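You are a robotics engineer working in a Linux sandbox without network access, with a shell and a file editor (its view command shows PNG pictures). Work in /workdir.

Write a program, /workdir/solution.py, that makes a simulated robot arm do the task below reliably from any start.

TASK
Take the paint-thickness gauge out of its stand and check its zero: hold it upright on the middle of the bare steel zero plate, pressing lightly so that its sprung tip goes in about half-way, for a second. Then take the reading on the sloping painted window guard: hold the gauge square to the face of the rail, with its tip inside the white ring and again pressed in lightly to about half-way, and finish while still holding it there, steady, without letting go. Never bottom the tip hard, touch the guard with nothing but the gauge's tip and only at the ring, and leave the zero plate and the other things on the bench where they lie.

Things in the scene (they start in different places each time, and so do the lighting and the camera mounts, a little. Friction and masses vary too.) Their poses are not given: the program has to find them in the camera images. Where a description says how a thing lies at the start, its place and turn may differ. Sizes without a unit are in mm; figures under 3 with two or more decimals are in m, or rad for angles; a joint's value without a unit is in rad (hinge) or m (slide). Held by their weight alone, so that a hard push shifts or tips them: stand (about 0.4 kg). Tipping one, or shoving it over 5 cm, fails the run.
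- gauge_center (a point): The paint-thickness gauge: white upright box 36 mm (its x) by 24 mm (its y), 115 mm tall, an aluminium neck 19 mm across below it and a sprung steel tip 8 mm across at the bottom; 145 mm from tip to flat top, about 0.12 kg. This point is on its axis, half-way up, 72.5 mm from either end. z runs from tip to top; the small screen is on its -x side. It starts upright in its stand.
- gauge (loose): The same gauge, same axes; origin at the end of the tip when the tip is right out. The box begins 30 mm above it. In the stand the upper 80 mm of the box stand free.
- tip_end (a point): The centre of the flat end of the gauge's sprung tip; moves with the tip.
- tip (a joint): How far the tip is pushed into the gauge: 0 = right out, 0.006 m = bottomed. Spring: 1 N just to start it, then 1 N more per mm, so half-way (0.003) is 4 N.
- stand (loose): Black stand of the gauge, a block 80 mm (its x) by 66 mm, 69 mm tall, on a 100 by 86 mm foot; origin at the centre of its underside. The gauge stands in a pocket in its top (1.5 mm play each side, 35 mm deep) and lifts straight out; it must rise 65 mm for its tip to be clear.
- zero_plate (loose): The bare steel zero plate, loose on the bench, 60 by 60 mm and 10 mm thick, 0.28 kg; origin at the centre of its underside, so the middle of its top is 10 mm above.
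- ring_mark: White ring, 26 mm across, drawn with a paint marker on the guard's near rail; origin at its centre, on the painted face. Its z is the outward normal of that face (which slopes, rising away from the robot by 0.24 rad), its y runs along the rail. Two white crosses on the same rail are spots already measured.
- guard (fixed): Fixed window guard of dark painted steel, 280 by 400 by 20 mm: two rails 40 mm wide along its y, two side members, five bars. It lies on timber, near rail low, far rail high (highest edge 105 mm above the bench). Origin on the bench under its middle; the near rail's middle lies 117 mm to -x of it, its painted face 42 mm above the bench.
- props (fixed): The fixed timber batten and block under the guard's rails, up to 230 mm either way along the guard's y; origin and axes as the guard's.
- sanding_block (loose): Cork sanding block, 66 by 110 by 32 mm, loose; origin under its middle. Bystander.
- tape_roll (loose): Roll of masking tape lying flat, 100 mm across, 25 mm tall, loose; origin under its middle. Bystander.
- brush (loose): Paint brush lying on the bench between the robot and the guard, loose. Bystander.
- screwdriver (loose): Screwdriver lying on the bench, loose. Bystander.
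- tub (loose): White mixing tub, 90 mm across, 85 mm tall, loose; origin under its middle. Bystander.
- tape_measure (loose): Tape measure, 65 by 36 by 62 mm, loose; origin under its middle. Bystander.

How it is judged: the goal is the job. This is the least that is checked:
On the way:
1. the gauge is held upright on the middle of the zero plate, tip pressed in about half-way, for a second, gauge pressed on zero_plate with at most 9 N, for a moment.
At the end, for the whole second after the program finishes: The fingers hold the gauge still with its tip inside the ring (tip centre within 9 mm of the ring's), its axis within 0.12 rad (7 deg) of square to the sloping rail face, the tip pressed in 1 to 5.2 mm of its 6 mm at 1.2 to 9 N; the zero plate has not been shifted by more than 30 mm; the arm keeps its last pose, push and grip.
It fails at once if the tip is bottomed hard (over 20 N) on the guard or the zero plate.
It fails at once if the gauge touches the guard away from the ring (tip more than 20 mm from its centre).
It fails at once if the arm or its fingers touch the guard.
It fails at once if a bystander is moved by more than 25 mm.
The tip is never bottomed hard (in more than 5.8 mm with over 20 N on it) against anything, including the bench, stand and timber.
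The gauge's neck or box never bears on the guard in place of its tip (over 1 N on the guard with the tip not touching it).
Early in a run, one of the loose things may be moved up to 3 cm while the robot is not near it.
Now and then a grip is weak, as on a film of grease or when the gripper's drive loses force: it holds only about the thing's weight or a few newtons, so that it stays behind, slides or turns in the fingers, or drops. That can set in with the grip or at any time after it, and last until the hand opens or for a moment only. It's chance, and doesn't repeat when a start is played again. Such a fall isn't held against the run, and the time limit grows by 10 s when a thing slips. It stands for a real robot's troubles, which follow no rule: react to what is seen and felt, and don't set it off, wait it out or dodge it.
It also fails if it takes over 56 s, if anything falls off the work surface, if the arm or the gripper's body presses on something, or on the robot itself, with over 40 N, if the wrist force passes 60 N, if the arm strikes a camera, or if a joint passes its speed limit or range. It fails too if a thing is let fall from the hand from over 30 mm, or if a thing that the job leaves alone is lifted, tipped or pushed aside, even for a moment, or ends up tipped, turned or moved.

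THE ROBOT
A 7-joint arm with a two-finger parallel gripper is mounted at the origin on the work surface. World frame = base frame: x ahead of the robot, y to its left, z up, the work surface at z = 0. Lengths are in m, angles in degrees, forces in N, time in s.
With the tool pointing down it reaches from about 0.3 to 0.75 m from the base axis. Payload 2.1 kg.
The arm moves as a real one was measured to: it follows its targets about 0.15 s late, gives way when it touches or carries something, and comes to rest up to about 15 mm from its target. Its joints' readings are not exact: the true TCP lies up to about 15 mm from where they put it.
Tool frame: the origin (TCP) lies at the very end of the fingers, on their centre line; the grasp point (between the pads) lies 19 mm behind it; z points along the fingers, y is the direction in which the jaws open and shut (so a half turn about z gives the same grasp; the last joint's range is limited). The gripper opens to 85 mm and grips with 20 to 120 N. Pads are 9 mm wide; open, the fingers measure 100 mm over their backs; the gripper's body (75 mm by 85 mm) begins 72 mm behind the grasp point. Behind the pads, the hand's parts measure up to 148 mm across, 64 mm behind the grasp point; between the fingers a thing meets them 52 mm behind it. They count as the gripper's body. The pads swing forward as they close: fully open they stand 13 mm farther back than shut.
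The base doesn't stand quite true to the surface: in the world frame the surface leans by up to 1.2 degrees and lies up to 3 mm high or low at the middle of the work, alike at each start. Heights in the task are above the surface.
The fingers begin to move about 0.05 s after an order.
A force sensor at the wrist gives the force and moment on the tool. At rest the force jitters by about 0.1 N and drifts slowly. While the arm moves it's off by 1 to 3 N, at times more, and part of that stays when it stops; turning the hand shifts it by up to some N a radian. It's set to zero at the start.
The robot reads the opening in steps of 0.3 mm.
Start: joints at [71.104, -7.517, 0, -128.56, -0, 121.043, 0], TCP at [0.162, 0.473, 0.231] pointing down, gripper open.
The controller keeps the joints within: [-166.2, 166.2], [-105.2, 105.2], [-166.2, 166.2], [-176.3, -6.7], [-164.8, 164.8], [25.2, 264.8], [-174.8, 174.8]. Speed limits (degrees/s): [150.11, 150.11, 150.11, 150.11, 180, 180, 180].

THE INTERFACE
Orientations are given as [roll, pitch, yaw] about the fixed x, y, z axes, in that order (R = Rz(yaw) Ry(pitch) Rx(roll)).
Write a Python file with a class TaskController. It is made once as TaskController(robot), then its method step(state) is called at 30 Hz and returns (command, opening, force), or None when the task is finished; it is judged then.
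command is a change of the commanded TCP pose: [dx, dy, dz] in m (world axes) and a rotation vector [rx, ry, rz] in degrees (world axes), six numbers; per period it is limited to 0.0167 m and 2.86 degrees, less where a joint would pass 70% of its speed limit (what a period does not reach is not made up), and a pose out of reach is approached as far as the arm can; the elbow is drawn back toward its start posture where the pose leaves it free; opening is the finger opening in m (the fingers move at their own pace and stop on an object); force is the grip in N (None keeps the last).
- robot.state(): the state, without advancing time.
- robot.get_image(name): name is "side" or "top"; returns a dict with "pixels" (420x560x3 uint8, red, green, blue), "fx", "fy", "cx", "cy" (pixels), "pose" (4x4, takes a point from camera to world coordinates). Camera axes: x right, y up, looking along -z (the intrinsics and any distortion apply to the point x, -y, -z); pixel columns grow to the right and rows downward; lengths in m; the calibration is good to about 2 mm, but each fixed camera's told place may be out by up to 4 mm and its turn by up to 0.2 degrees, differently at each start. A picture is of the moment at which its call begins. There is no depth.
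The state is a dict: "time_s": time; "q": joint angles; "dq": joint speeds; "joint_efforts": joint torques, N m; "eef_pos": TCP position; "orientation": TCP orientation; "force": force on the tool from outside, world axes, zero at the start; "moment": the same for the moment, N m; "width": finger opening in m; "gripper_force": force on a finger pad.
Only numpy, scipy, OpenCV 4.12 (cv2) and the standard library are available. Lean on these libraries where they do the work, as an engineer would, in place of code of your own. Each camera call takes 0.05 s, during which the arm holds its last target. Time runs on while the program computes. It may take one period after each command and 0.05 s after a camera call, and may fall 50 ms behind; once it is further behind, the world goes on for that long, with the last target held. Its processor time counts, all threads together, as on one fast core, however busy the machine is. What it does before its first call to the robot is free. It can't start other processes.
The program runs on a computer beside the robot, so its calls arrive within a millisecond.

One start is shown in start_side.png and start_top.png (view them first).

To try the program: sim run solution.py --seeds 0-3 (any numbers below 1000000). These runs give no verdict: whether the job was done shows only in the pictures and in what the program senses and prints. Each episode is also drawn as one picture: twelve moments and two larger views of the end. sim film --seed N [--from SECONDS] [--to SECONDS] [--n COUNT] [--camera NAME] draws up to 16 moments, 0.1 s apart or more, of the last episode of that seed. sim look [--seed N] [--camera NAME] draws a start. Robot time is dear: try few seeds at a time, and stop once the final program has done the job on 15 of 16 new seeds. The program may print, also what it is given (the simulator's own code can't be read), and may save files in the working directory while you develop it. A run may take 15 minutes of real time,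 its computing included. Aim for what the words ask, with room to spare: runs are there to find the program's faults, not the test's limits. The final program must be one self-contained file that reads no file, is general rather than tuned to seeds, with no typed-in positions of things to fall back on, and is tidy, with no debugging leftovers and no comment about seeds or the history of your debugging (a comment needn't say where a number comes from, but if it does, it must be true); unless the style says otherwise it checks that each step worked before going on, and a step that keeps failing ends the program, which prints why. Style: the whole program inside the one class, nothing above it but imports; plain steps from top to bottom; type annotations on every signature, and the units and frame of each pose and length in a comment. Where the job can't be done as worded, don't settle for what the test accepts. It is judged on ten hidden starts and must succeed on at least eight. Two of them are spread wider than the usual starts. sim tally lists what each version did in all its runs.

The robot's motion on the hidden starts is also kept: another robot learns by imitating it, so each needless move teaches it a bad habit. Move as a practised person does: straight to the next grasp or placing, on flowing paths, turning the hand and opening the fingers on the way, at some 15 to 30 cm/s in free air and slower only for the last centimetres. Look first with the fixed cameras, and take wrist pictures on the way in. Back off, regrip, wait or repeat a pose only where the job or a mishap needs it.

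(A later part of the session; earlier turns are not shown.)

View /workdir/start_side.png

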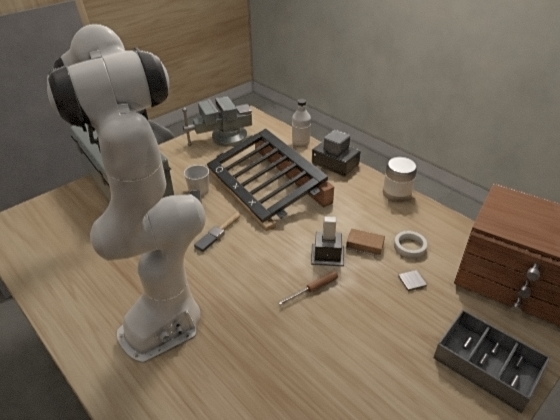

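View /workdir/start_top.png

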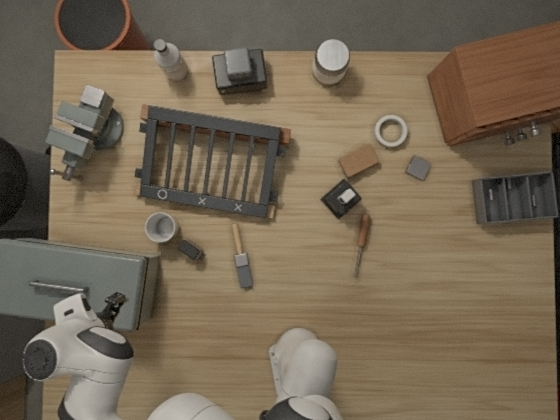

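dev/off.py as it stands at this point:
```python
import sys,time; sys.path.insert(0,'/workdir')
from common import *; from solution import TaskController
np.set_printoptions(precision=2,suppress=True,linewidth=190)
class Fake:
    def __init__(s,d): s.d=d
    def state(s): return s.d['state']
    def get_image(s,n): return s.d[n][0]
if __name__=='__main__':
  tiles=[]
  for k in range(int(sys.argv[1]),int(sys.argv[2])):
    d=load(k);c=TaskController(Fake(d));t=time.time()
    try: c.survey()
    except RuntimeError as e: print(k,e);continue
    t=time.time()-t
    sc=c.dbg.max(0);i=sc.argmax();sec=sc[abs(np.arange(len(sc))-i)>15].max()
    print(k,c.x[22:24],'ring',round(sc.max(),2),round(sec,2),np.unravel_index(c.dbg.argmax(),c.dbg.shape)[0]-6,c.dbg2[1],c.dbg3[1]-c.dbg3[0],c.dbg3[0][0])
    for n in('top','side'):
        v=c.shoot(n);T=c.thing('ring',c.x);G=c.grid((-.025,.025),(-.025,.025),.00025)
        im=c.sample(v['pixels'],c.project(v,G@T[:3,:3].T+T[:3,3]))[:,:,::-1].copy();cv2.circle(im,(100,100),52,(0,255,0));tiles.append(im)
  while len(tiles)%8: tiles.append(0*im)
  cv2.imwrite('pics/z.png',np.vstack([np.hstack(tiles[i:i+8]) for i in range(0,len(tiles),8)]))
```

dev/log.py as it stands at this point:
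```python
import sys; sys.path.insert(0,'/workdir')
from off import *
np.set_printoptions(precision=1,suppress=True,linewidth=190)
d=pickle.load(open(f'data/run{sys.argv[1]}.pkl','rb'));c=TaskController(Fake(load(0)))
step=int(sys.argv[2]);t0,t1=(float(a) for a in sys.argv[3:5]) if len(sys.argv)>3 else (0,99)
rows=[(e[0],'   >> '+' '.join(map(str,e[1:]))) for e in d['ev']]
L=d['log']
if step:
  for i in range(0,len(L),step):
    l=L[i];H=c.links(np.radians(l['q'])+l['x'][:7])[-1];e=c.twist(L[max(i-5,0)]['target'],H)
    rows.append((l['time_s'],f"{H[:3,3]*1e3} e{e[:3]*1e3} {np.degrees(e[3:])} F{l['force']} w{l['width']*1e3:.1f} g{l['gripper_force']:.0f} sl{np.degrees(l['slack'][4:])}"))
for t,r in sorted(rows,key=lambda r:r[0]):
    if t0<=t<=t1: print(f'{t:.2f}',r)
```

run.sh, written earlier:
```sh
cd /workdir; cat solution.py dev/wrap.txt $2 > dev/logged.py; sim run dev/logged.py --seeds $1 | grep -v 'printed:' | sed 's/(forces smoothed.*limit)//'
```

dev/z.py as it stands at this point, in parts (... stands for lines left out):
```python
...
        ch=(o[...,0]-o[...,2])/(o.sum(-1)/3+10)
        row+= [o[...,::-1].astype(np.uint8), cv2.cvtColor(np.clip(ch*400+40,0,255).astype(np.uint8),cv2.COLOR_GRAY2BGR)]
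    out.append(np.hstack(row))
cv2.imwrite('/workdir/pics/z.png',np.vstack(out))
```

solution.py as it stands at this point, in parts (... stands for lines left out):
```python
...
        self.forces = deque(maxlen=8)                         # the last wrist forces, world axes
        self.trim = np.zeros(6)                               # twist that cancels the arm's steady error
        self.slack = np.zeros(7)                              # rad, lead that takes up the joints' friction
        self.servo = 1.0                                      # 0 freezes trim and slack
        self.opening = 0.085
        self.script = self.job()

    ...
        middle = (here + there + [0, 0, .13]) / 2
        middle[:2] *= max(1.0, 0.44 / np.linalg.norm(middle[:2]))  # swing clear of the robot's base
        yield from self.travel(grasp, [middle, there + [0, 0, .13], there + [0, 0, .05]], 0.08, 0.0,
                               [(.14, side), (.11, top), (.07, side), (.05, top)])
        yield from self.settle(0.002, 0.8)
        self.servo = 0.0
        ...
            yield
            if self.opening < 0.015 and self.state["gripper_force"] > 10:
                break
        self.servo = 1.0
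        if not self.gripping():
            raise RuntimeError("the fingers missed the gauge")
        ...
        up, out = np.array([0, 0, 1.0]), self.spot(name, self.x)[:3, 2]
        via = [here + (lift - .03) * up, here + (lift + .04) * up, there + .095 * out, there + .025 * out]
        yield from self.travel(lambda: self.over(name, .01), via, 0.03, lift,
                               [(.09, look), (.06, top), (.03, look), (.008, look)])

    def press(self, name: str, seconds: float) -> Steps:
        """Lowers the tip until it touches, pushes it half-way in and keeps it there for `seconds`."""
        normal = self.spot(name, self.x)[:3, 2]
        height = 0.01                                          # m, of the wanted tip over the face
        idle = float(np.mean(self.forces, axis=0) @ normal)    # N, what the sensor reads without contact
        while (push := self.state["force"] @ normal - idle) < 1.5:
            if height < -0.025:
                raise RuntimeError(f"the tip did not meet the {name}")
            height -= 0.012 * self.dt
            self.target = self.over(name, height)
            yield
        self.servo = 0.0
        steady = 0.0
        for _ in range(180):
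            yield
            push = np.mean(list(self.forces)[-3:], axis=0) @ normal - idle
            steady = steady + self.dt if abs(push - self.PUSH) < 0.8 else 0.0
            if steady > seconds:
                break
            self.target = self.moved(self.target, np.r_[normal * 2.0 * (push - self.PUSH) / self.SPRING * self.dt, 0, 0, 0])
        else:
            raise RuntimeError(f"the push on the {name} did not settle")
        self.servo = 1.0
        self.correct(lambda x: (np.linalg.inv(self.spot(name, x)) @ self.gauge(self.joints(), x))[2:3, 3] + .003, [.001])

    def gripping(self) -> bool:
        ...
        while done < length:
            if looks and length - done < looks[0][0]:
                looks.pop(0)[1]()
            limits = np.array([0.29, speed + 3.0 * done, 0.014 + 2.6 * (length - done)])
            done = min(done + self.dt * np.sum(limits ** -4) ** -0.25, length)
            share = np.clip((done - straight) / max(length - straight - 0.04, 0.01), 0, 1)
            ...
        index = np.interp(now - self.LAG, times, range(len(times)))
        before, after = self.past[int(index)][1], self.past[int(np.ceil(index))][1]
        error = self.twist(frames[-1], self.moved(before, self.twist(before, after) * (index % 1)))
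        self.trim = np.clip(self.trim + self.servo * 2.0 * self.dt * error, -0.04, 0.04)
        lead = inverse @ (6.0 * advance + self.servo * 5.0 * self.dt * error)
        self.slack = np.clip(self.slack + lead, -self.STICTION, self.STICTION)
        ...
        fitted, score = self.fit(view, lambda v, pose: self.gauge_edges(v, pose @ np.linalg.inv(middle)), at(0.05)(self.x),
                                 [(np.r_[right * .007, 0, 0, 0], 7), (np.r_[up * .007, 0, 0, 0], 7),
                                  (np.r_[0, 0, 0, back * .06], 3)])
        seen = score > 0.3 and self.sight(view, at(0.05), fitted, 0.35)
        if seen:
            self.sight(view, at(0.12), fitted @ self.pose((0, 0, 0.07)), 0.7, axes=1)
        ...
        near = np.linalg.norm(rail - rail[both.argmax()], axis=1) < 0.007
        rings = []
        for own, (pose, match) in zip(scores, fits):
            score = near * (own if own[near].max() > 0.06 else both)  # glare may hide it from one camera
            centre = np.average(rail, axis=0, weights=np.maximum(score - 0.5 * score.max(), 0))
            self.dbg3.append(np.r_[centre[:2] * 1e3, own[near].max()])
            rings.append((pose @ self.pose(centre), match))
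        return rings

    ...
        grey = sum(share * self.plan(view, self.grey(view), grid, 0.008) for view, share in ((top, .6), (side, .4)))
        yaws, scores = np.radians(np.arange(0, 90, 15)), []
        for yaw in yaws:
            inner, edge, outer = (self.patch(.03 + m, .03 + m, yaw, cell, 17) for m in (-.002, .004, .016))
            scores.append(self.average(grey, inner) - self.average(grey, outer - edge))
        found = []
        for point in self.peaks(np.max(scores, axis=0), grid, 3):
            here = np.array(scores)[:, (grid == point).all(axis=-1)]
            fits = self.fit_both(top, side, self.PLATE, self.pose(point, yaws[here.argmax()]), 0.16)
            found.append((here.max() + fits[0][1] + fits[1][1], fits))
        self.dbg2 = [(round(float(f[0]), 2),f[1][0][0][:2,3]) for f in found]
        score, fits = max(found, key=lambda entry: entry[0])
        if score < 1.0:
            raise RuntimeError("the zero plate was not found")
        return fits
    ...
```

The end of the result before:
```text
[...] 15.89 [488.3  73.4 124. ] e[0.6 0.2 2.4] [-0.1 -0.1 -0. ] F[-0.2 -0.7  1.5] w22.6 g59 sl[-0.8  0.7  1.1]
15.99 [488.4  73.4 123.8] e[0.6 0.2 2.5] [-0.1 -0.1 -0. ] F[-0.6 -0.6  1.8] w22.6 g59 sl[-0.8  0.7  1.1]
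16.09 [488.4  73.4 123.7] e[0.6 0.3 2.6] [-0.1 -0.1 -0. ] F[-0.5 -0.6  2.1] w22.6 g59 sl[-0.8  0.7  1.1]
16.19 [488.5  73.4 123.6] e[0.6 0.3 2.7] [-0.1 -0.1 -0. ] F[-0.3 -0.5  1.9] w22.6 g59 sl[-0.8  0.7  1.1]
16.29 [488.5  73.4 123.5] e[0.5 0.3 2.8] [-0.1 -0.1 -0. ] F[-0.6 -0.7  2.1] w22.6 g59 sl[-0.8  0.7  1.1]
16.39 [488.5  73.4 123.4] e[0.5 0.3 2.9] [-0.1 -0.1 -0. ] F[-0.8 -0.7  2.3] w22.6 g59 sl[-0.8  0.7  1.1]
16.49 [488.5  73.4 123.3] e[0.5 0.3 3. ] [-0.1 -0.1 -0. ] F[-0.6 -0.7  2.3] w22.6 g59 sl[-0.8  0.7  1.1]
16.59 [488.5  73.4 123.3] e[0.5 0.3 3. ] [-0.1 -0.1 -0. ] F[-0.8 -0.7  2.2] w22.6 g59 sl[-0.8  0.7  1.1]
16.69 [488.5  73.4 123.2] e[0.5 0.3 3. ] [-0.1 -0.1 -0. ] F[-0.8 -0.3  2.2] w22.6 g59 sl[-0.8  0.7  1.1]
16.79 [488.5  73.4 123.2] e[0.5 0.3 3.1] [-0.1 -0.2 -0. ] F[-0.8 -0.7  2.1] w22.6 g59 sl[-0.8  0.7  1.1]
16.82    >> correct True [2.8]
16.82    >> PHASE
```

```bash
cd /workdir; cat > dev/gv.py <<'E'
import sys; sys.path.insert(0,'/workdir')
from off import *
def tile(c,d,v,Z=5,draw=True):
    c.yaw=d['yaw'];x=v['x'];G=c.gauge(v['q'],x);u=c.project(v,G[:3,3]+G[:3,2]*.06)
    im=cv2.resize(cv2.getRectSubPix(v['pixels'][:,:,::-1].copy(),(44,70),tuple(map(float,u))),None,fx=Z,fy=Z,interpolation=cv2.INTER_CUBIC)
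    im=(255*(im/255.)**.75).astype(np.uint8)
    if draw:
        for p in (c.project(v,c.gauge_edges(v,G)).reshape(-1,2)[::2]-u+[22,35])*Z: cv2.circle(im,tuple(p.astype(int)),0,(0,255,0),-1)
        for p in (c.project(v,np.array([G[:3,3],c.thing('ring',x)[:3,3]]))-u+[22,35])*Z: cv2.circle(im,tuple(p.astype(int)),1,(0,0,255),-1)
    cv2.putText(im,'%.1f'%v['t'],(2,14),0,.5,(0,255,255));return im
if __name__=='__main__':
  c=TaskController(Fake(load(0)));rows=[]
  for k in sys.argv[1:]:
    d=pickle.load(open(f'data/run{k}.pkl','rb'))
    rows+=[tile(c,d,v) for v in d['views'][2:-1] if v['name']=='side' and v['t']>4.3]
    while len(rows)%8: rows.append(0*rows[0])
  cv2.imwrite('pics/z.png',np.vstack([np.hstack(rows[i:i+8]) for i in range(0,len(rows),8)]))
E
python3 dev/gv.py 0; python3 -c "
import cv2;a=cv2.imread('pics/z.png');cv2.imwrite('pics/z.png',cv2.resize(np.vstack([a[:,:880],a[:,880:]]) if (np:=__import__('numpy')) else 0,None,fx=2,fy=2))"
```

View /workdir/pics/z.png

View /workdir/pics/film_25_0.png

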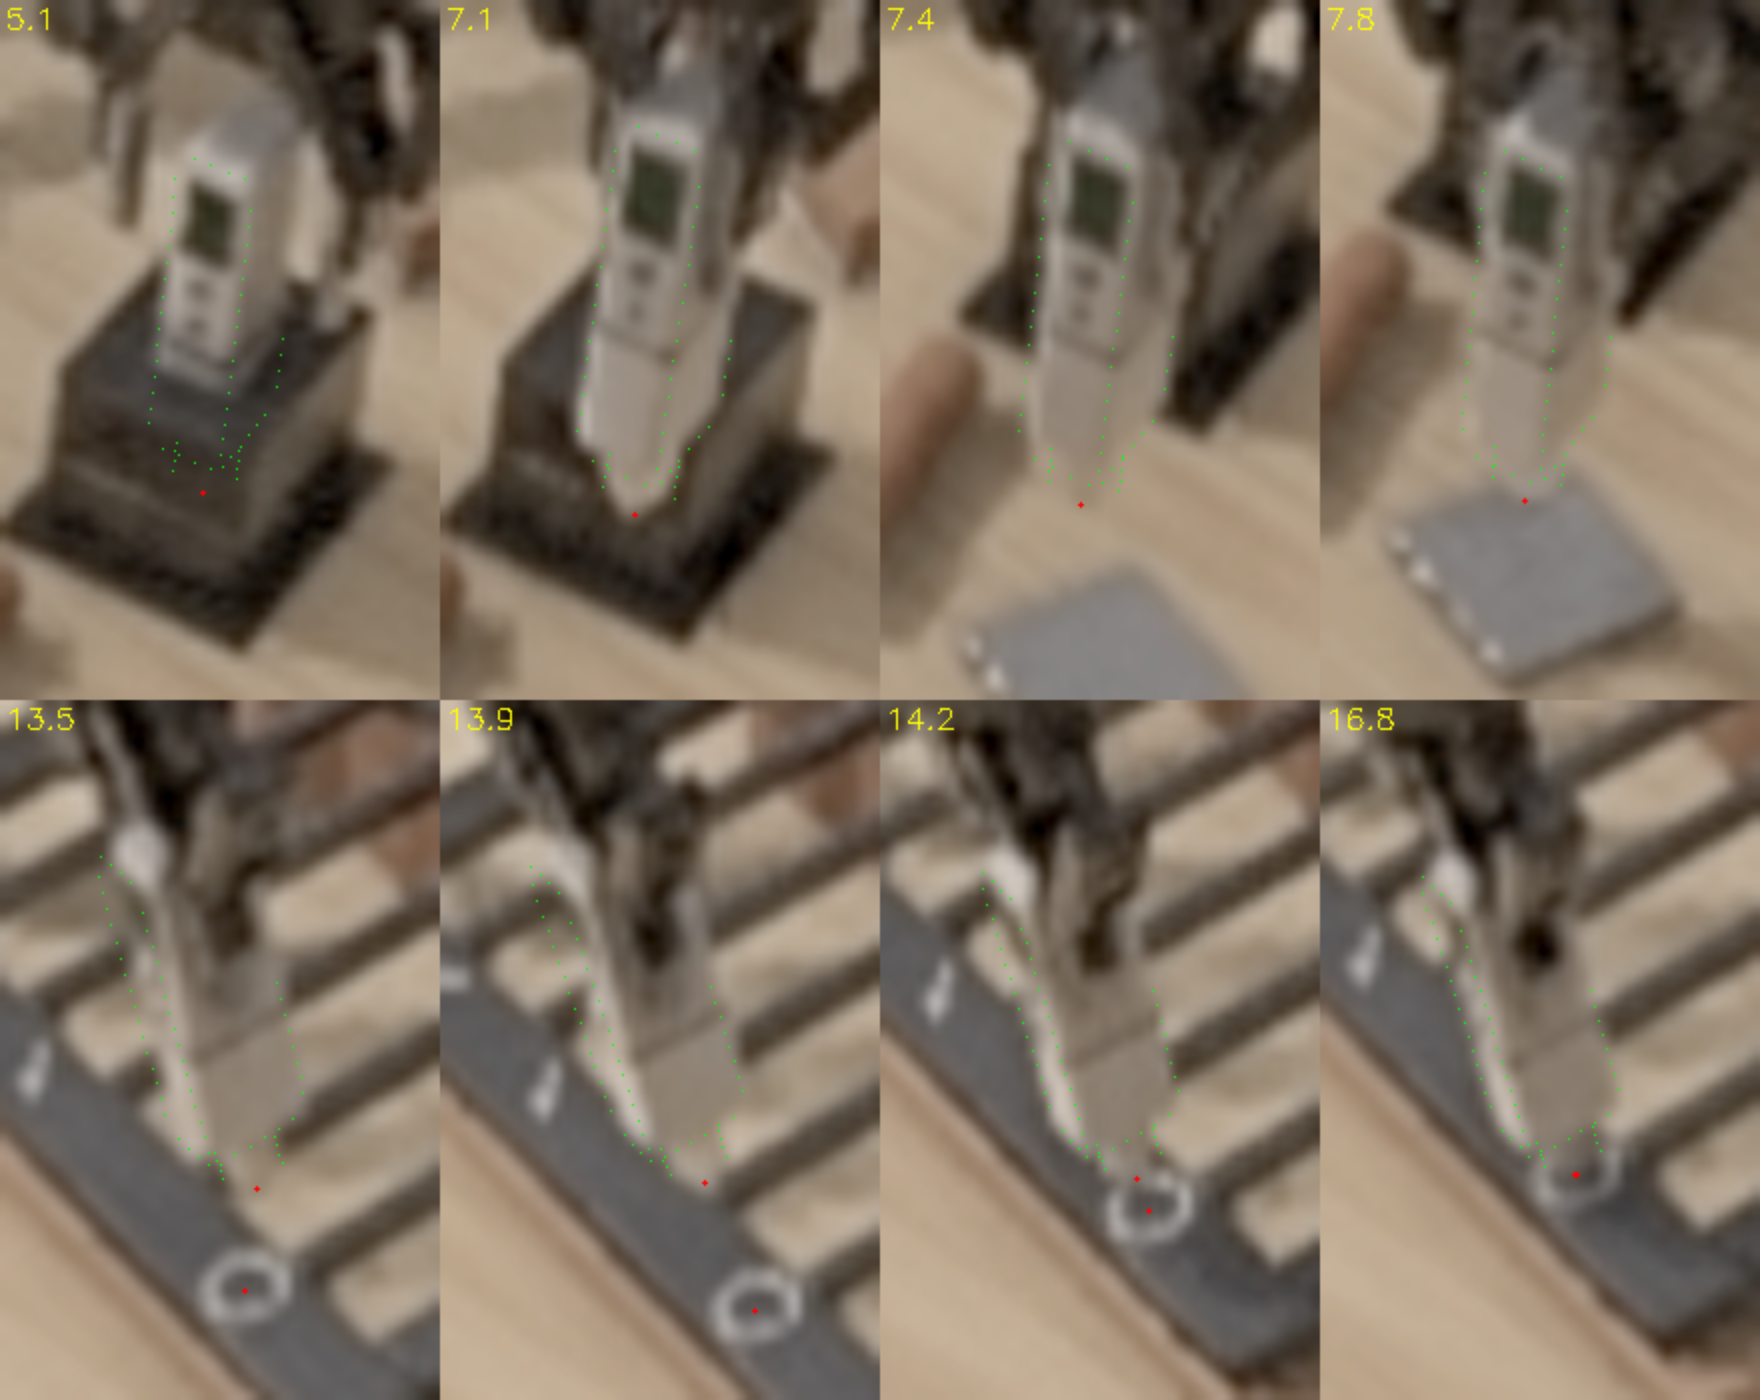

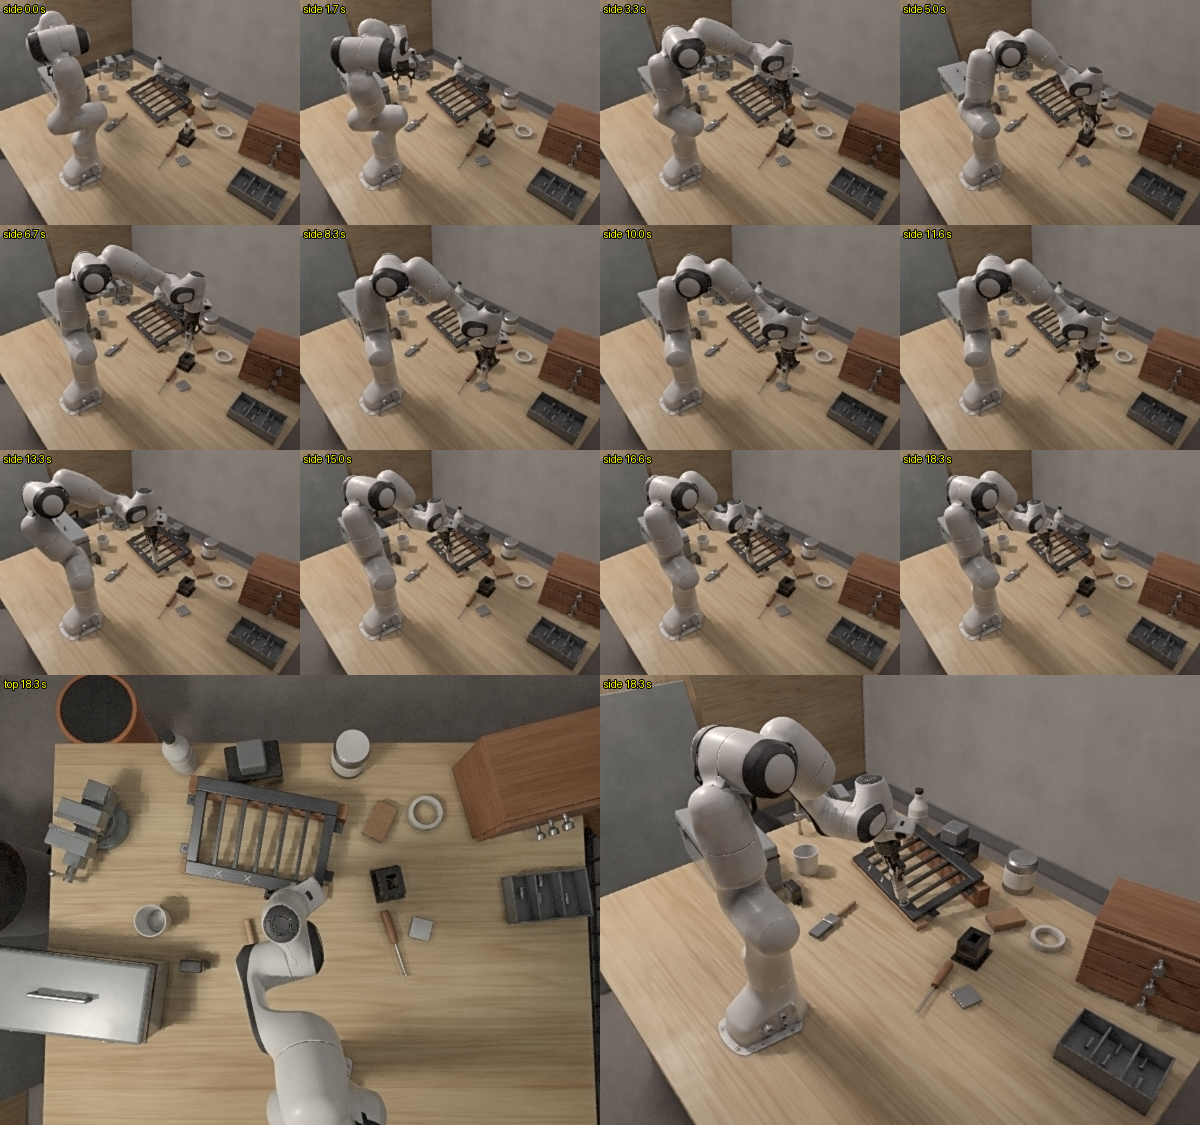

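```bash
cd /workdir; python3 - <<'E'
s=open('solution.py').read()
def rep(a,b):
    global s
    assert a in s,a
    s=s.replace(a,b)
a=s.index("        height = 0.01   ");b=s.index("        self.servo = 1.0\n        self.correct(lambda x: (np")
s=s[:a]+'''        height = 0.01                                          # m, of the wanted tip over the face
        free = [force @ normal for force in self.forces]       # N, what the sensor reads without contact
        steady, touched = 0.0, False
        for _ in range(240):
            felt = np.mean(list(self.forces)[-3:], axis=0) @ normal
            push = felt - np.median(free[-16:-3])
            touched = touched or push > 1.2
            if not touched:
                free.append(self.forces[-1] @ normal)
            self.servo = float(push < 1.2)
            steady = steady + self.dt if abs(push - self.PUSH) < 0.7 else 0.0
            if steady > seconds:
                break
            height -= np.clip(0.0055 * (self.PUSH - push), -0.014, 0.014) * self.dt
            if height < -0.03:
                raise RuntimeError(f"the tip did not meet the {name}")
            self.target = self.over(name, height)
            yield
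        else:
            raise RuntimeError(f"the push on the {name} did not settle")
'''+s[b:]
rep("limits = np.array([0.29, speed + 3.0 * done, 0.014 + 2.6 * (length - done)])","limits = np.array([min(0.29, 0.13 + 0.3 * length), speed + 3.0 * done, 0.014 + 2.5 * (length - done)])")
rep("self.trim = np.clip(self.trim + self.servo * 2.0 * self.dt * error, -0.04, 0.04)",
"""slow = 1 / (1 + (np.linalg.norm(advance[:3]) / self.dt / 0.08) ** 4)  # errors at speed pass by themselves
        self.trim = np.clip(self.trim + self.dt * (self.servo * slow * 2.8 * error - (1 - slow) * self.trim), -0.04, 0.04)""")
rep("""            score = near * (own if own[near].max() > 0.06 else both)  # glare may hide it from one camera
""","""            clear = own[near].max() > min(0.08, both.max() / 3)  # glare may hide it from one camera
            score = near * (own if clear else both)
""")
rep("rings.append((pose @ self.pose(centre), match))","rings.append((pose @ self.pose(centre), match * clear))")
rep("""inner, edge, outer = (self.patch(.03 + m, .03 + m, yaw, cell, 17) for m in (-.002, .004, .016))
            scores.append(self.average(grey, inner) -""","""core, inner, edge, outer = (self.patch(.03 + m, .03 + m, yaw, cell, 17) for m in (-.014, -.002, .004, .016))
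            scores.append(self.average(grey, inner - 0.8 * core) -""")
rep("found.append((here.max() + fits[0][1] + fits[1][1], fits))","found.append((here.max() + fits[0][1] + fits[1][1] / 2, fits))")
rep("if score < 1.0:","if score < 0.9:")
rep("[(.09, look), (.06, top), (.03, look), (.008, look)]","[(.06, look), (.04, top), (.022, look), (.008, look)]")
rep("[(.14, side), (.11, top), (.07, side), (.05, top)]","[(.16, side), (.11, top), (.06, side), (.035, top)]")
rep("        if seen:\n","        if False:\n"); rep("seen = score > 0.3 and","seen = False and")
open('solution.py','w').write(s)
E
sed -i 's/c.dbg2\[1\],/[a[0] for a in c.dbg2],/' dev/off.py; python3 dev/off.py 0 16 | cut -d']' -f2; bash dev/run.sh 1-6 | grep -v drawn; python3 dev/log.py 2 4 3 20
```

```text
 ring 0.62 0.07 3 [1.61, 0.99, 1.09
 ring 0.27 0.06 6 [1.41, 0.87, 0.98
 ring 0.47 0.09 -2 [1.32, 1.11, 1.03
 ring 0.51 0.07 1 [1.33, 0.98, 0.99
 ring 0.5 0.04 1 [1.48, 1.03, 0.83
 ring 0.67 0.06 1 [1.6, 1.03, 0.88
 ring 0.78 0.05 1 [1.64, 0.79, 0.98
 ring 0.56 0.04 3 [1.62, 1.07, 0.74
 ring 0.55 0.04 2 [1.57, 0.85, 0.88
 ring 0.25 0.05 5 [1.48, 0.98, 0.8
 ring 0.38 0.05 2 [1.57, 0.98, 0.76
 ring 0.68 0.04 1 [1.56, 0.81, 0.79
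 ring 0.74 0.07 1 [1.53, 0.8, 0.91
 ring 0.29 0.08 -1 [1.44, 1.08, 1.01
 ring 0.8 0.06 0 [1.63, 0.97, 0.97
 ring 0.61 0.06 1 [1.74, 0.95, 0.91
seed 1: ran (17.46 s, 0.33 s of it while the program computed)
  peaks : {'wrist_N': 3.49, 'joint_speed': 0.27}
    run 2 t 16.0 tip-ring mm [ 1.2  0.3 -1.7] tilt 0.2 hold [ 1.3  0.   2.1 -0.2] pick press:plate press:ring 
seed 2: ran (17.12 s, 0.32 s of it while the program computed)
  peaks : {'wrist_N': 3.98, 'joint_speed': 0.38}
    run 4 t 15.7 tip-ring mm [ 4.1 -0.3 -1.2] tilt 1.0 hold [ 0.  -0.  -1.8  0.6] pick press:plate press:ring 
seed 3: ran (16.75 s, 0.32 s of it while the program computed)
  peaks : {'wrist_N': 3.25, 'joint_speed': 0.4}
    run 1 t 15.3 tip-ring mm [ 1.9  0.  -2. ] tilt 0.1 hold [ 2.4  0.   0.3 -0.5] pick press:plate press:ring 
seed 4: ran (17.82 s, 0.32 s of it while the program computed)
  peaks : {'wrist_N': 3.41, 'joint_speed': 0.35}
    run 3 t 16.4 tip-ring mm [ 3.7 -0.8 -1.7] tilt 0.9 hold [-1.2  0.  -1.2  0.5] pick press:plate press:ring 
seed 5: ran (22.89 s, 0.33 s of it while the program computed)
  peaks : {'wrist_N': 16.31, 'joint_speed': 0.3}
    run 6 t 21.4 tip-ring mm [ 5.7  1.2 15.6] tilt 0.5 hold [ 0.6  0.   2.6 -0.1] pick press:plate press:ring 
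seed 6: ran (18.07 s, 0.31 s of it while the program computed)
  peaks : {'wrist_N': 3.9, 'joint_speed': 0.29}
    run 5 t 16.6 tip-ring mm [ 3.9  0.2 -1.8] tilt 0.9 hold [ 1.5  0.   1.2 -0. ] pick press:plate press:ring 
6 run
3.09 [ 439.  -129.   222.1] e[-5.1  0.2  2.6] [-1.1 -0.5  1.7] F[-0.6 -0.  -2. ] w62.1 g0 sl[ 0.8  0.7 -1.1]
3.23 [ 441.9 -163.3  221.6] e[-5.1  4.3  2.6] [-0.3 -0.5  1.2] F[ 1.4  0.5 -1.6] w62.1 g0 sl[ 0.8  0.7 -1.1]
3.36 [ 443.6 -199.9  221.2] e[-5.4  6.1  3.1] [ 0.1 -0.6  0.9] F[-2.9 -0.3 -0.5] w62.1 g0 sl[ 0.8  0.7 -1.1]
3.49 [ 444.8 -237.3  220.3] e[-6.2  7.   4.1] [ 0.2 -0.8  0.7] F[-1.  -1.  -1.3] w62.1 g0 sl[ 0.8  0.7 -1.1]
3.62 [ 446.3 -274.   218.1] e[-6.6  8.2  5. ] [ 0.1 -1.   0.5] F[-0.1 -0.5 -2.1] w62.1 g0 sl[ 0.8  0.7 -1.1]
3.66    >> fit side fit_flat.<lambda> 0.46 [-0.7 -0.7] 0.6
3.66    >> fit side sight_wrist.rim 0.63 [-4.  -0.1] 0.0
3.66    >> fit side sight_wrist.flanks 0.64 [-3. -0.] 0.0
3.81 [ 449.2 -319.3  210.7] e[-5.6 -0.1  2.7] [ 0.  -0.9  0. ] F[-0.3 -1.4  0.1] w62.1 g0 sl[ 0.8  0.7 -1.1]
3.84    >> fit top sight_wrist.rim 0.66 [ 1.4 -1.7] 0.0
3.99 [ 451.3 -363.8  197.9] e[-7.3  3.4  4.3] [-0.1 -0.9 -0.2] F[-2.9 -1.5  0.6] w62.1 g0 sl[ 0.8  0.7 -1.1]
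4.06    >> fit side fit_flat.<lambda> 0.44 [-0.9 -1.2] 0.2
4.06    >> fit side sight_wrist.rim 0.64 [-0.1  0. ] 0.0
4.06    >> fit side sight_wrist.flanks 0.68 [-0.7 -0. ] 0.0
4.17 [ 453.9 -377.2  155.9] e[-6.4  2.9 -1.2] [ 0.2  0.3 -0.1] F[-0.4 -0.8 -1.2] w62.1 g0 sl[ 0.8  0.7 -1.1]
4.24    >> fit top sight_wrist.rim 0.62 [-0.3 -0. ] 0.0
4.36 [ 459.9 -376.2  121.7] e[-0.6  4.1 -6.1] [-0.1  1.1  0.2] F[1.3 0.1 0.1] w62.1 g0 sl[ 0.8  0.7 -1.1]
4.49 [ 460.3 -378.9  110.7] e[-0.4  1.5  1.2] [-0.2  1.   0.1] F[-0.4  0.8  0.5] w62.1 g0 sl[ 0.8  0.7 -1.1]
4.62 [ 459.4 -380.9  103.2] e[-1.3 -0.5  2.1] [-0.1  0.6 -0. ] F[ 0.3 -0.3  0.1] w62.1 g0 sl[ 0.8  0.7 -1.1]
4.76 [ 459.6 -381.1   97.9] e[-1.1 -0.7  2.7] [ 0.   0.2 -0. ] F[-0.3 -0.6  0.1] w62.1 g0 sl[ 0.8  0.7 -1.1]
4.89 [ 461.  -380.    93.6] e[0.3 0.4 2.6] [ 0.2 -0.2 -0. ] F[-0.4 -0.  -0.2] w62.1 g0 sl[ 0.8  0.7 -1.1]
4.99    >> PHASE pick/settle
5.03 [ 462.2 -379.1   89.9] e[1.5 1.4 1.9] [ 0.3 -0.5 -0. ] F[-0.7 -0.3  0.2] w62.1 g0 sl[ 0.7  0.7 -1. ]
5.16 [ 463.  -378.8   87.2] e[2.3 1.7 0.8] [ 0.5 -0.7 -0. ] F[-0.5 -0.4  0. ] w62.1 g0 sl[ 0.1  0.7 -0.6]
5.29 [ 462.9 -379.2   86.2] e[ 2.3  1.2 -0.3] [ 0.6 -0.8  0.1] F[-0.9 -0.2 -0.1] w62.1 g0 sl[-0.6  0.6 -0. ]
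5.36    >> fit side fit_flat.<lambda> 0.53 [1.3 0.3] 0.4
5.36    >> PHASE pick
5.47 [ 460.  -381.3   85. ] e[-0.6 -0.9 -1.4] [ 0.1 -0.1  0.6] F[-0.7 -0.1 -0.1] w60.7 g0 sl[-0.8  0.5  0.1]
5.61 [ 459.4 -381.5   84.3] e[-1.3 -1.1 -2.1] [-0.1  0.2  0.7] F[-0.6  0.3  0. ] w44.2 g0 sl[-0.8  0.5  0.1]
5.74 [ 459.4 -381.6   83.5] e[-1.2 -1.1 -2.9] [-0.1  0.3  0.8] F[-0.7  0.4 -0. ] w32.2 g0 sl[-0.8  0.5  0.1]
5.88 [ 459.8 -382.2   83.3] e[-0.9 -1.7 -3.2] [-0.2  0.2  0.8] F[-0.3 -0.3 -0.4] w22.6 g59 sl[-0.8  0.5  0.1]
5.91    >> correct True [-1.4 -1.7 -3.2]
5.91    >> PHASE carry:plate/travel
6.01 [ 460.  -382.2   83.1] e[-0.7 -1.7 -3.3] [-0.2  0.2  0.7] F[-1.5  1.   3.6] w22.6 g59 sl[-0.8 -0.7  1.1]
6.14 [ 460.  -382.2   83.3] e[-0.7 -1.7 -6.4] [-0.2  0.3  0.1] F[-0.7  0.3 -1.1] w22.6 g59 sl[-0.8 -0.7  1.1]
6.28 [ 460.8 -382.5   85.5] e[  0.1  -2.  -10.5] [-0.4  0.2 -0.3] F[-0.8  0.2 -1.7] w22.6 g59 sl[-0.8 -0.7  1.1]
6.41 [ 461.4 -382.9   94.2] e[  0.7  -2.4 -10.8] [-0.5  0.  -0.4] F[-1.2  0.9 -1.6] w22.6 g59 sl[-0.8 -0.7  1.1]
6.54 [ 461.4 -383.1  109.3] e[ 0.7 -2.7 -8.8] [-0.4 -0.1 -0.3] F[-1.9  0.6 -2.2] w22.6 g59 sl[-0.8 -0.7  1.1]
6.67 [ 462.5 -383.3  129.3] e[ 1.9 -2.8 -7.6] [-0.4 -0.3 -0.3] F[-1.6 -1.2 -1.9] w22.6 g59 sl[-0.8 -0.7  1.1]
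6.81 [ 464.7 -382.7  154.6] e[ 4.  -2.2 -7.5] [-0.4 -0.5 -0.3] F[-1.1  0.3 -3.9] w22.6 g59 sl[-0.8 -0.7  1.1]
6.94 [ 466.4 -373.3  180.6] e[ 4.6 -6.5 -5.8] [-0.1 -0.5 -0.3] F[-2.4 -1.1  0.1] w22.6 g59 sl[-0.8  0.7  1.1]
7.08 [ 473.3 -346.1  195.5] e[  9.  -10.2   0.1] [ 0.1 -0.6 -0.1] F[-0.5 -0.2  1.7] w22.6 g59 sl[-0.8  0.7  1.1]
7.21 [ 478.6 -309.7  197.9] e[11.5 -6.7 -0.5] [ 0.2 -0.2  0.1] F[-1.1  0.3 -2.7] w22.6 g59 sl[-0.8  0.7  1.1]
7.34 [ 479.1 -273.2  195.9] e[ 9.2 -3.4 -2.8] [0.6 0.5 0.1] F[-2.2 -0.5 -1.5] w22.6 g59 sl[-0.8  0.7  1.1]
7.47 [ 478.8 -239.   194.5] e[ 6.2 -2.3 -2.9] [0.8 1.1 0.1] F[-0.2 -0.2  1. ] w22.6 g59 sl[-0.8  0.7  1.1]
7.61 [ 480.3 -205.6  192.4] e[ 5.  -1.6 -2.1] [0.8 1.2 0.2] F[-1.1 -0.2 -2.3] w22.6 g59 sl[-0.8  0.7  1.1]
7.74 [ 482.  -173.4  187.1] e[ 4.1 -0.5 -1.8] [0.8 1.2 0.2] F[-1.3 -1.1  1.6] w22.6 g59 sl[-0.5  0.7  1.1]
7.88    >> fit side fit_flat.<lambda> 0.53 [1.3 0.3] 0.4
7.88    >> fit side sight_wrist.rim 0.63 [ 0.  -0.3] 0.0
7.88    >> fit side sight_wrist.flanks 0.44 [-2.3  0. ] 0.0
7.88    >> fit side sight_gauge.<lambda> 0.5 [-1.7  2.1] 1.4
7.88 [ 482.8 -144.7  176.7] e[ 2.7  1.3 -1.6] [0.7 1.3 0.2] F[-0.7  1.7 -0.9] w22.6 g59 sl[-0.5  0.7  1.1]
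8.03    >> fit top sight_wrist.rim 0.68 [1.1 0.2] 0.0
8.11 [ 478.1 -129.3  150.5] e[-3.   4.6 -8. ] [ 0.4  0.8 -0.2] F[-0.9  0.6 -0.4] w22.6 g59 sl[-0.8  0.7  1. ]
8.21    >> fit side fit_flat.<lambda> 0.52 [1.4 0.3] 0.6
8.21    >> fit side sight_wrist.rim 0.63 [ 0.  -0.1] 0.0
8.21    >> fit side sight_wrist.flanks 0.5 [-1. -0.] 0.0
8.21    >> fit side sight_gauge.<lambda> 0.45 [-1.7 -5.1] 1.6
8.29 [ 477.5 -131.3  127.3] e[-3.8  2.5 -6.1] [ 0.3  0.5 -0.3] F[-1.9  0.7 -0.8] w22.6 g59 sl[-0.8  0.7  1. ]
8.43 [ 479.4 -131.9  115.1] e[-1.8  1.9 -2.6] [ 0.3  0.4 -0.3] F[-0.3 -0.1 -1.4] w22.6 g59 sl[-0.8  0.7  1. ]
8.49    >> fit side fit_flat.<lambda> 0.5 [1.3 0.2] 0.1
8.49    >> fit side sight_wrist.rim 0.63 [ 0.5 -0.2] 0.0
8.49    >> fit side sight_wrist.flanks 0.53 [-0.5 -0. ] 0.0
8.49    >> fit side sight_gauge.<lambda> 0.44 [-2.3 -6. ] 3.6
8.61 [ 482.  -132.9  105.5] e[ 0.9  0.9 -2.5] [ 0.1  0.1 -0.2] F[-0.6  0.7 -2.3] w22.6 g59 sl[-0.8  0.7  0.9]
8.74 [ 482.8 -133.5  103.1] e[1.7 0.3 0.9] [ 0.  -0.  -0.1] F[-0.4 -0.3 -1.7] w22.6 g59 sl[-0.8  0.7  0.9]
8.81    >> PHASE press:plate
8.88 [ 482.2 -133.9  101. ] e[ 1.2 -0.1  1.5] [-0.  -0.1 -0.1] F[-0.7 -0.2 -1.2] w22.6 g59 sl[-0.8  0.7  0.8]
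9.01 [ 481.4 -134.    99.1] e[ 0.4 -0.2  1.4] [-0.1 -0.1 -0.1] F[-1.  -0.  -1.8] w22.6 g59 sl[-0.8  0.7  0.8]
9.14 [ 481.  -134.    97.1] e[-0.1 -0.1  1.2] [-0.1 -0.1 -0.1] F[-0.6  0.2 -1. ] w22.6 g59 sl[-0.8  0.7  0.7]
9.28 [ 480.8 -133.9   94.8] e[-0.2 -0.1  0.9] [-0.  -0.1 -0.1] F[-0.7  0.4 -1.3] w22.6 g59 sl[-0.8  0.7  0.7]
9.41 [ 480.9 -134.    92.6] e[-0.1 -0.1  0.5] [-0.  -0.  -0.1] F[-0.7  0.4 -1.6] w22.6 g59 sl[-0.8  0.7  0.7]
9.54 [ 481.  -134.    90.5] e[-0.  -0.2  0.2] [-0.  -0.  -0.1] F[-0.5  0.3 -1.3] w22.6 g59 sl[-0.8  0.7  0.7]
9.68 [ 481.2 -134.1   89. ] e[ 0.2 -0.2  0.6] [-0.  -0.  -0.1] F[-0.6  0.3  0.3] w22.6 g59 sl[-0.8  0.7  0.7]
9.81 [ 481.4 -134.1   88.6] e[ 0.4 -0.3  2.1] [-0.  -0.1 -0.1] F[-0.8  0.1  1.3] w22.6 g59 sl[-0.8  0.7  0.7]
9.94 [ 481.4 -134.1   87.8] e[ 0.3 -0.3  2.9] [-0.  -0.1 -0.1] F[-1.2  0.4  1.4] w22.6 g59 sl[-0.8  0.7  0.8]
10.07 [ 481.4 -134.1   87.2] e[ 0.3 -0.3  3.3] [-0.  -0.1 -0.1] F[-1.   0.3  2.2] w22.6 g59 sl[-0.8  0.7  0.8]
10.21 [ 481.4 -134.1   86.9] e[ 0.3 -0.3  3.7] [-0.  -0.1 -0.1] F[-1.2  0.5  2.7] w22.6 g59 sl[-0.8  0.7  0.8]
10.34 [ 481.4 -134.2   86.8] e[ 0.4 -0.3  3.9] [-0.  -0.1 -0.1] F[-0.9  0.4  2.5] w22.6 g59 sl[-0.8  0.7  0.8]
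10.47 [ 481.5 -134.2   86.8] e[ 0.4 -0.4  4. ] [-0.  -0.1 -0.1] F[-1.1  0.5  2.5] w22.6 g59 sl[-0.8  0.7  0.8]
10.61 [ 481.5 -134.2   86.7] e[ 0.4 -0.4  4.1] [-0.  -0.1 -0.1] F[-1.1  0.6  2.6] w22.6 g59 sl[-0.8  0.7  0.8]
10.74 [ 481.5 -134.2   86.7] e[ 0.4 -0.4  4.1] [-0.  -0.1 -0.1] F[-0.9  0.5  2.7] w22.6 g59 sl[-0.8  0.7  0.8]
10.88 [ 481.5 -134.3   86.7] e[ 0.5 -0.5  4.1] [-0.  -0.1 -0.1] F[-1.1  0.6  2.6] w22.6 g59 sl[-0.8  0.7  0.8]
11.01 [ 481.5 -134.3   86.6] e[ 0.5 -0.5  4.2] [-0.  -0.1 -0.1] F[-1.2  0.5  2.6] w22.6 g59 sl[-0.8  0.6  0.8]
11.14 [ 481.5 -134.3   86.6] e[ 0.5 -0.5  4.1] [-0.  -0.1 -0.1] F[-0.8  0.7  2.7] w22.6 g59 sl[-0.8  0.6  0.8]
11.24    >> correct True [1.]
11.24    >> PHASE carry:ring/travel
11.28 [ 481.4 -134.4   86.6] e[ 0.3 -0.5  4. ] [-0.  -0.1 -0.1] F[-1.   0.8  2.7] w22.6 g59 sl[-0.8 -0.7  0.7]
11.41 [ 481.  -134.3   86.3] e[-0.1 -0.5  2.7] [-0.  -0.1 -0.1] F[0.5 0.  2.3] w22.6 g59 sl[-0.6 -0.7  0.5]
11.54 [ 481.  -134.3   86.3] e[-0.  -0.5 -2.4] [-0.  -0.1 -0.1] F[0.1 0.4 2.9] w22.6 g59 sl[-0.3 -0.7  0.3]
11.68 [ 482.1 -134.7   87.6] e[ 1.1 -0.8 -8.6] [-0.1 -0.2 -0.1] F[-1.4 -0.5  0.9] w22.6 g59 sl[ 0.2 -0.7 -0.1]
11.81 [ 483.8 -135.2   93.8] e[  2.7  -1.3 -13.3] [-0.1 -0.4 -0.1] F[-0.6  0.3 -2.4] w22.6 g59 sl[ 0.8 -0.7 -0.7]
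11.94 [ 485.3 -135.9  108.2] e[  4.3  -2.  -14.7] [-0.2 -0.4 -0.1] F[ 0.2 -0.6 -1.8] w22.6 g59 sl[ 0.8 -0.7 -1.1]
12.07 [ 486.7 -136.6  131.7] e[  5.6  -2.7 -13.7] [-0.3 -0.4  0. ] F[ 1.   0.8 -4. ] w22.6 g59 sl[ 0.8 -0.7  1.1]
12.21 [ 485.9 -130.2  159. ] e[  6.4  -8.7 -10.9] [-0.3 -0.3 -0.2] F[-0.1 -2.2  1.1] w22.6 g59 sl[ 0.8 -0.5  1.1]
12.34 [484.  -99.  177.6] e[ 8.6 -8.6 -5.3] [-0.1  0.1 -0.1] F[ 1.1 -2.2 -1.1] w22.6 g59 sl[0.8 0.7 1.1]
12.47 [482.1 -57.5 187. ] e[11.2 -2.  -4.3] [-0.2  0.3  0.3] F[-1.4  0.2 -1.4] w22.6 g59 sl[0.8 0.7 1.1]
12.61 [474.  -19.3 192.1] e[ 7.8  0.1 -5.1] [-0.1  1.3  0.4] F[-0.5  0.6 -1.1] w22.6 g59 sl[0.8 0.7 1.1]
12.74 [467.   16.6 196.7] e[ 5.6 -0.5 -5.1] [-0.1  1.8  0.4] F[-2.  -1.9  0.6] w22.6 g59 sl[0.8 0.7 1.1]
12.88 [461.2  53.7 200.4] e[ 4.5 -0.  -5. ] [-0.2  1.9  0.5] F[ 0.5 -0.5 -1.9] w22.6 g59 sl[0.8 0.7 1.1]
13.01 [455.3  90.9 203.1] e[ 3.1  0.7 -4.9] [-0.3  1.9  0.5] F[-0.9 -1.5  0.2] w22.6 g59 sl[0.8 0.7 1.1]
13.14 [449.7 127.  205. ] e[ 1.7  0.7 -4.5] [-0.3  1.7  0.4] F[-0.5  2.8  0.3] w22.6 g59 sl[0.8 0.7 1.1]
13.28 [444.5 161.8 205.3] e[ 0.   0.6 -3.6] [-0.2  1.5  0.3] F[ 0.7  1.6 -1.5] w22.6 g59 sl[-0.2  0.7  1.1]
13.41 [438.3 192.6 204.6] e[-3.8 -0.2 -0.1] [-0.   1.1  0.2] F[-1.3 -0.  -2.1] w22.6 g59 sl[-0.8  0.7  1.1]
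13.44    >> fit side sight_wrist.rim 0.58 [ 0.6 -0.6] 0.0
13.44    >> fit side sight_wrist.flanks 0.37 [-0.6 -0. ] 0.0
13.44    >> fit side sight_gauge.<lambda> 0.48 [ 1.3 -5. ] 2.7
13.59    >> fit top sight_wrist.rim 0.63 [-0.1 -0.4] 0.0
13.59 [435.8 215.  191.7] e[-7.2 -0.   0.3] [-0.6  0.5  0.3] F[-2.3  0.6 -1.8] w22.6 g59 sl[-0.8  0.7  1.1]
13.78    >> fit side sight_wrist.rim 0.56 [ 1.  -0.2] 0.0
13.78    >> fit side sight_wrist.flanks 0.45 [0.1 0. ] 0.0
13.78    >> fit side sight_gauge.<lambda> 0.5 [-0.2  0.1] 4.4
13.78 [441.9 215.3 165.3] e[-7.2 -1.9 -0. ] [-0.5  0.7  0.1] F[-0.5 -0.8 -1.2] w22.6 g59 sl[-0.8  0.7  1.1]
13.96 [448.6 216.7 143.8] e[-4.6 -1.4 -5.1] [-0.2  0.7  0.1] F[-1.1  0.9 -1.6] w22.6 g59 sl[-0.8  0.7  1.1]
14.06    >> fit side sight_wrist.rim 0.55 [ 0.8 -0.4] 0.0
14.06    >> fit side sight_wrist.flanks 0.35 [-0.1  0. ] 0.0
14.06    >> fit side sight_gauge.<lambda> 0.5 [ 1.  -0.9] 4.5
14.14 [454.6 217.5 134.5] e[-1.  -1.  -4.4] [-0.1  0.2 -0. ] F[-0.7  0.2 -1.6] w22.6 g59 sl[-0.8  0.7  1.1]
14.28 [457.9 217.4 132.7] e[ 1.2 -1.3 -1.6] [-0.1 -0.1 -0.1] F[-0.8  0.  -1. ] w22.6 g59 sl[-0.8  0.7  1.1]
14.38    >> PHASE press:ring
14.41 [459.6 217.3 131.4] e[ 1.8 -1.7  1.4] [-0.1 -0.2 -0.1] F[-0.9  0.2 -1.5] w22.6 g59 sl[-0.8  0.7  1.1]
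14.54 [459.5 218.  129.5] e[ 1.3 -1.   1.4] [-0.1 -0.2 -0.1] F[-0.7  0.4 -1.4] w22.6 g59 sl[-0.8  0.7  1.1]
14.68 [459.1 218.8 127.6] e[ 0.5 -0.2  1.3] [-0.1 -0.1 -0. ] F[-0.4  0.2 -1.6] w22.6 g59 sl[-0.8  0.7  1.1]
14.81 [459.  219.2 125.5] e[-0.   0.1  0.9] [-0. -0. -0.] F[-0.6 -0.1 -1.7] w22.6 g59 sl[-0.8  0.7  1.1]
14.94 [459.3 219.2 123.2] e[-0.2 -0.   0.5] [ 0.  0. -0.] F[-1.2 -0.2 -1.7] w22.6 g59 sl[-0.8  0.7  1.1]
15.07 [459.7 219.2 121.3] e[-0.2 -0.1  0.4] [ 0. -0.  0.] F[-1.2 -0.2  0.1] w22.6 g59 sl[-0.8  0.7  1.1]
15.21 [460.4 219.5 120.7] e[0.  0.1 1.7] [ 0.  -0.1  0. ] F[-1.9 -0.6  0.6] w22.6 g59 sl[-0.8  0.7  1.1]
15.34 [460.7 219.6 120.1] e[-0.1  0.1  2.6] [-0.  -0.1 -0. ] F[-1.8 -0.4  1. ] w22.6 g59 sl[-0.8  0.7  1.1]
15.47 [460.9 219.6 119.4] e[-0.2  0.1  3.1] [-0.  -0.1 -0. ] F[-2.2 -0.6  2.2] w22.6 g59 sl[-0.8  0.7  1.1]
15.61 [461.1 219.7 119. ] e[-0.2  0.1  3.5] [-0.  -0.2 -0. ] F[-2.4 -0.4  2.4] w22.6 g59 sl[-0.8  0.7  1.1]
15.74 [461.2 219.7 119. ] e[-0.1  0.2  3.6] [ 0.  -0.2 -0. ] F[-2.5 -0.3  2.3] w22.6 g59 sl[-0.8  0.6  1.1]
15.88 [461.2 219.7 119.1] e[-0.   0.2  3.6] [ 0.  -0.2 -0. ] F[-2.5 -0.6  2.3] w22.6 g59 sl[-0.8  0.6  1.1]
16.01    >> correct True [3.]
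16.01    >> PHASE 
16.01 [461.  219.5 118.9] e[-0.2 -0.   3.5] [ 0.  -0.2 -0. ] F[-2.6 -0.7  2.4] w22.6 g59 sl[-0.8  0.6  1. ]
```

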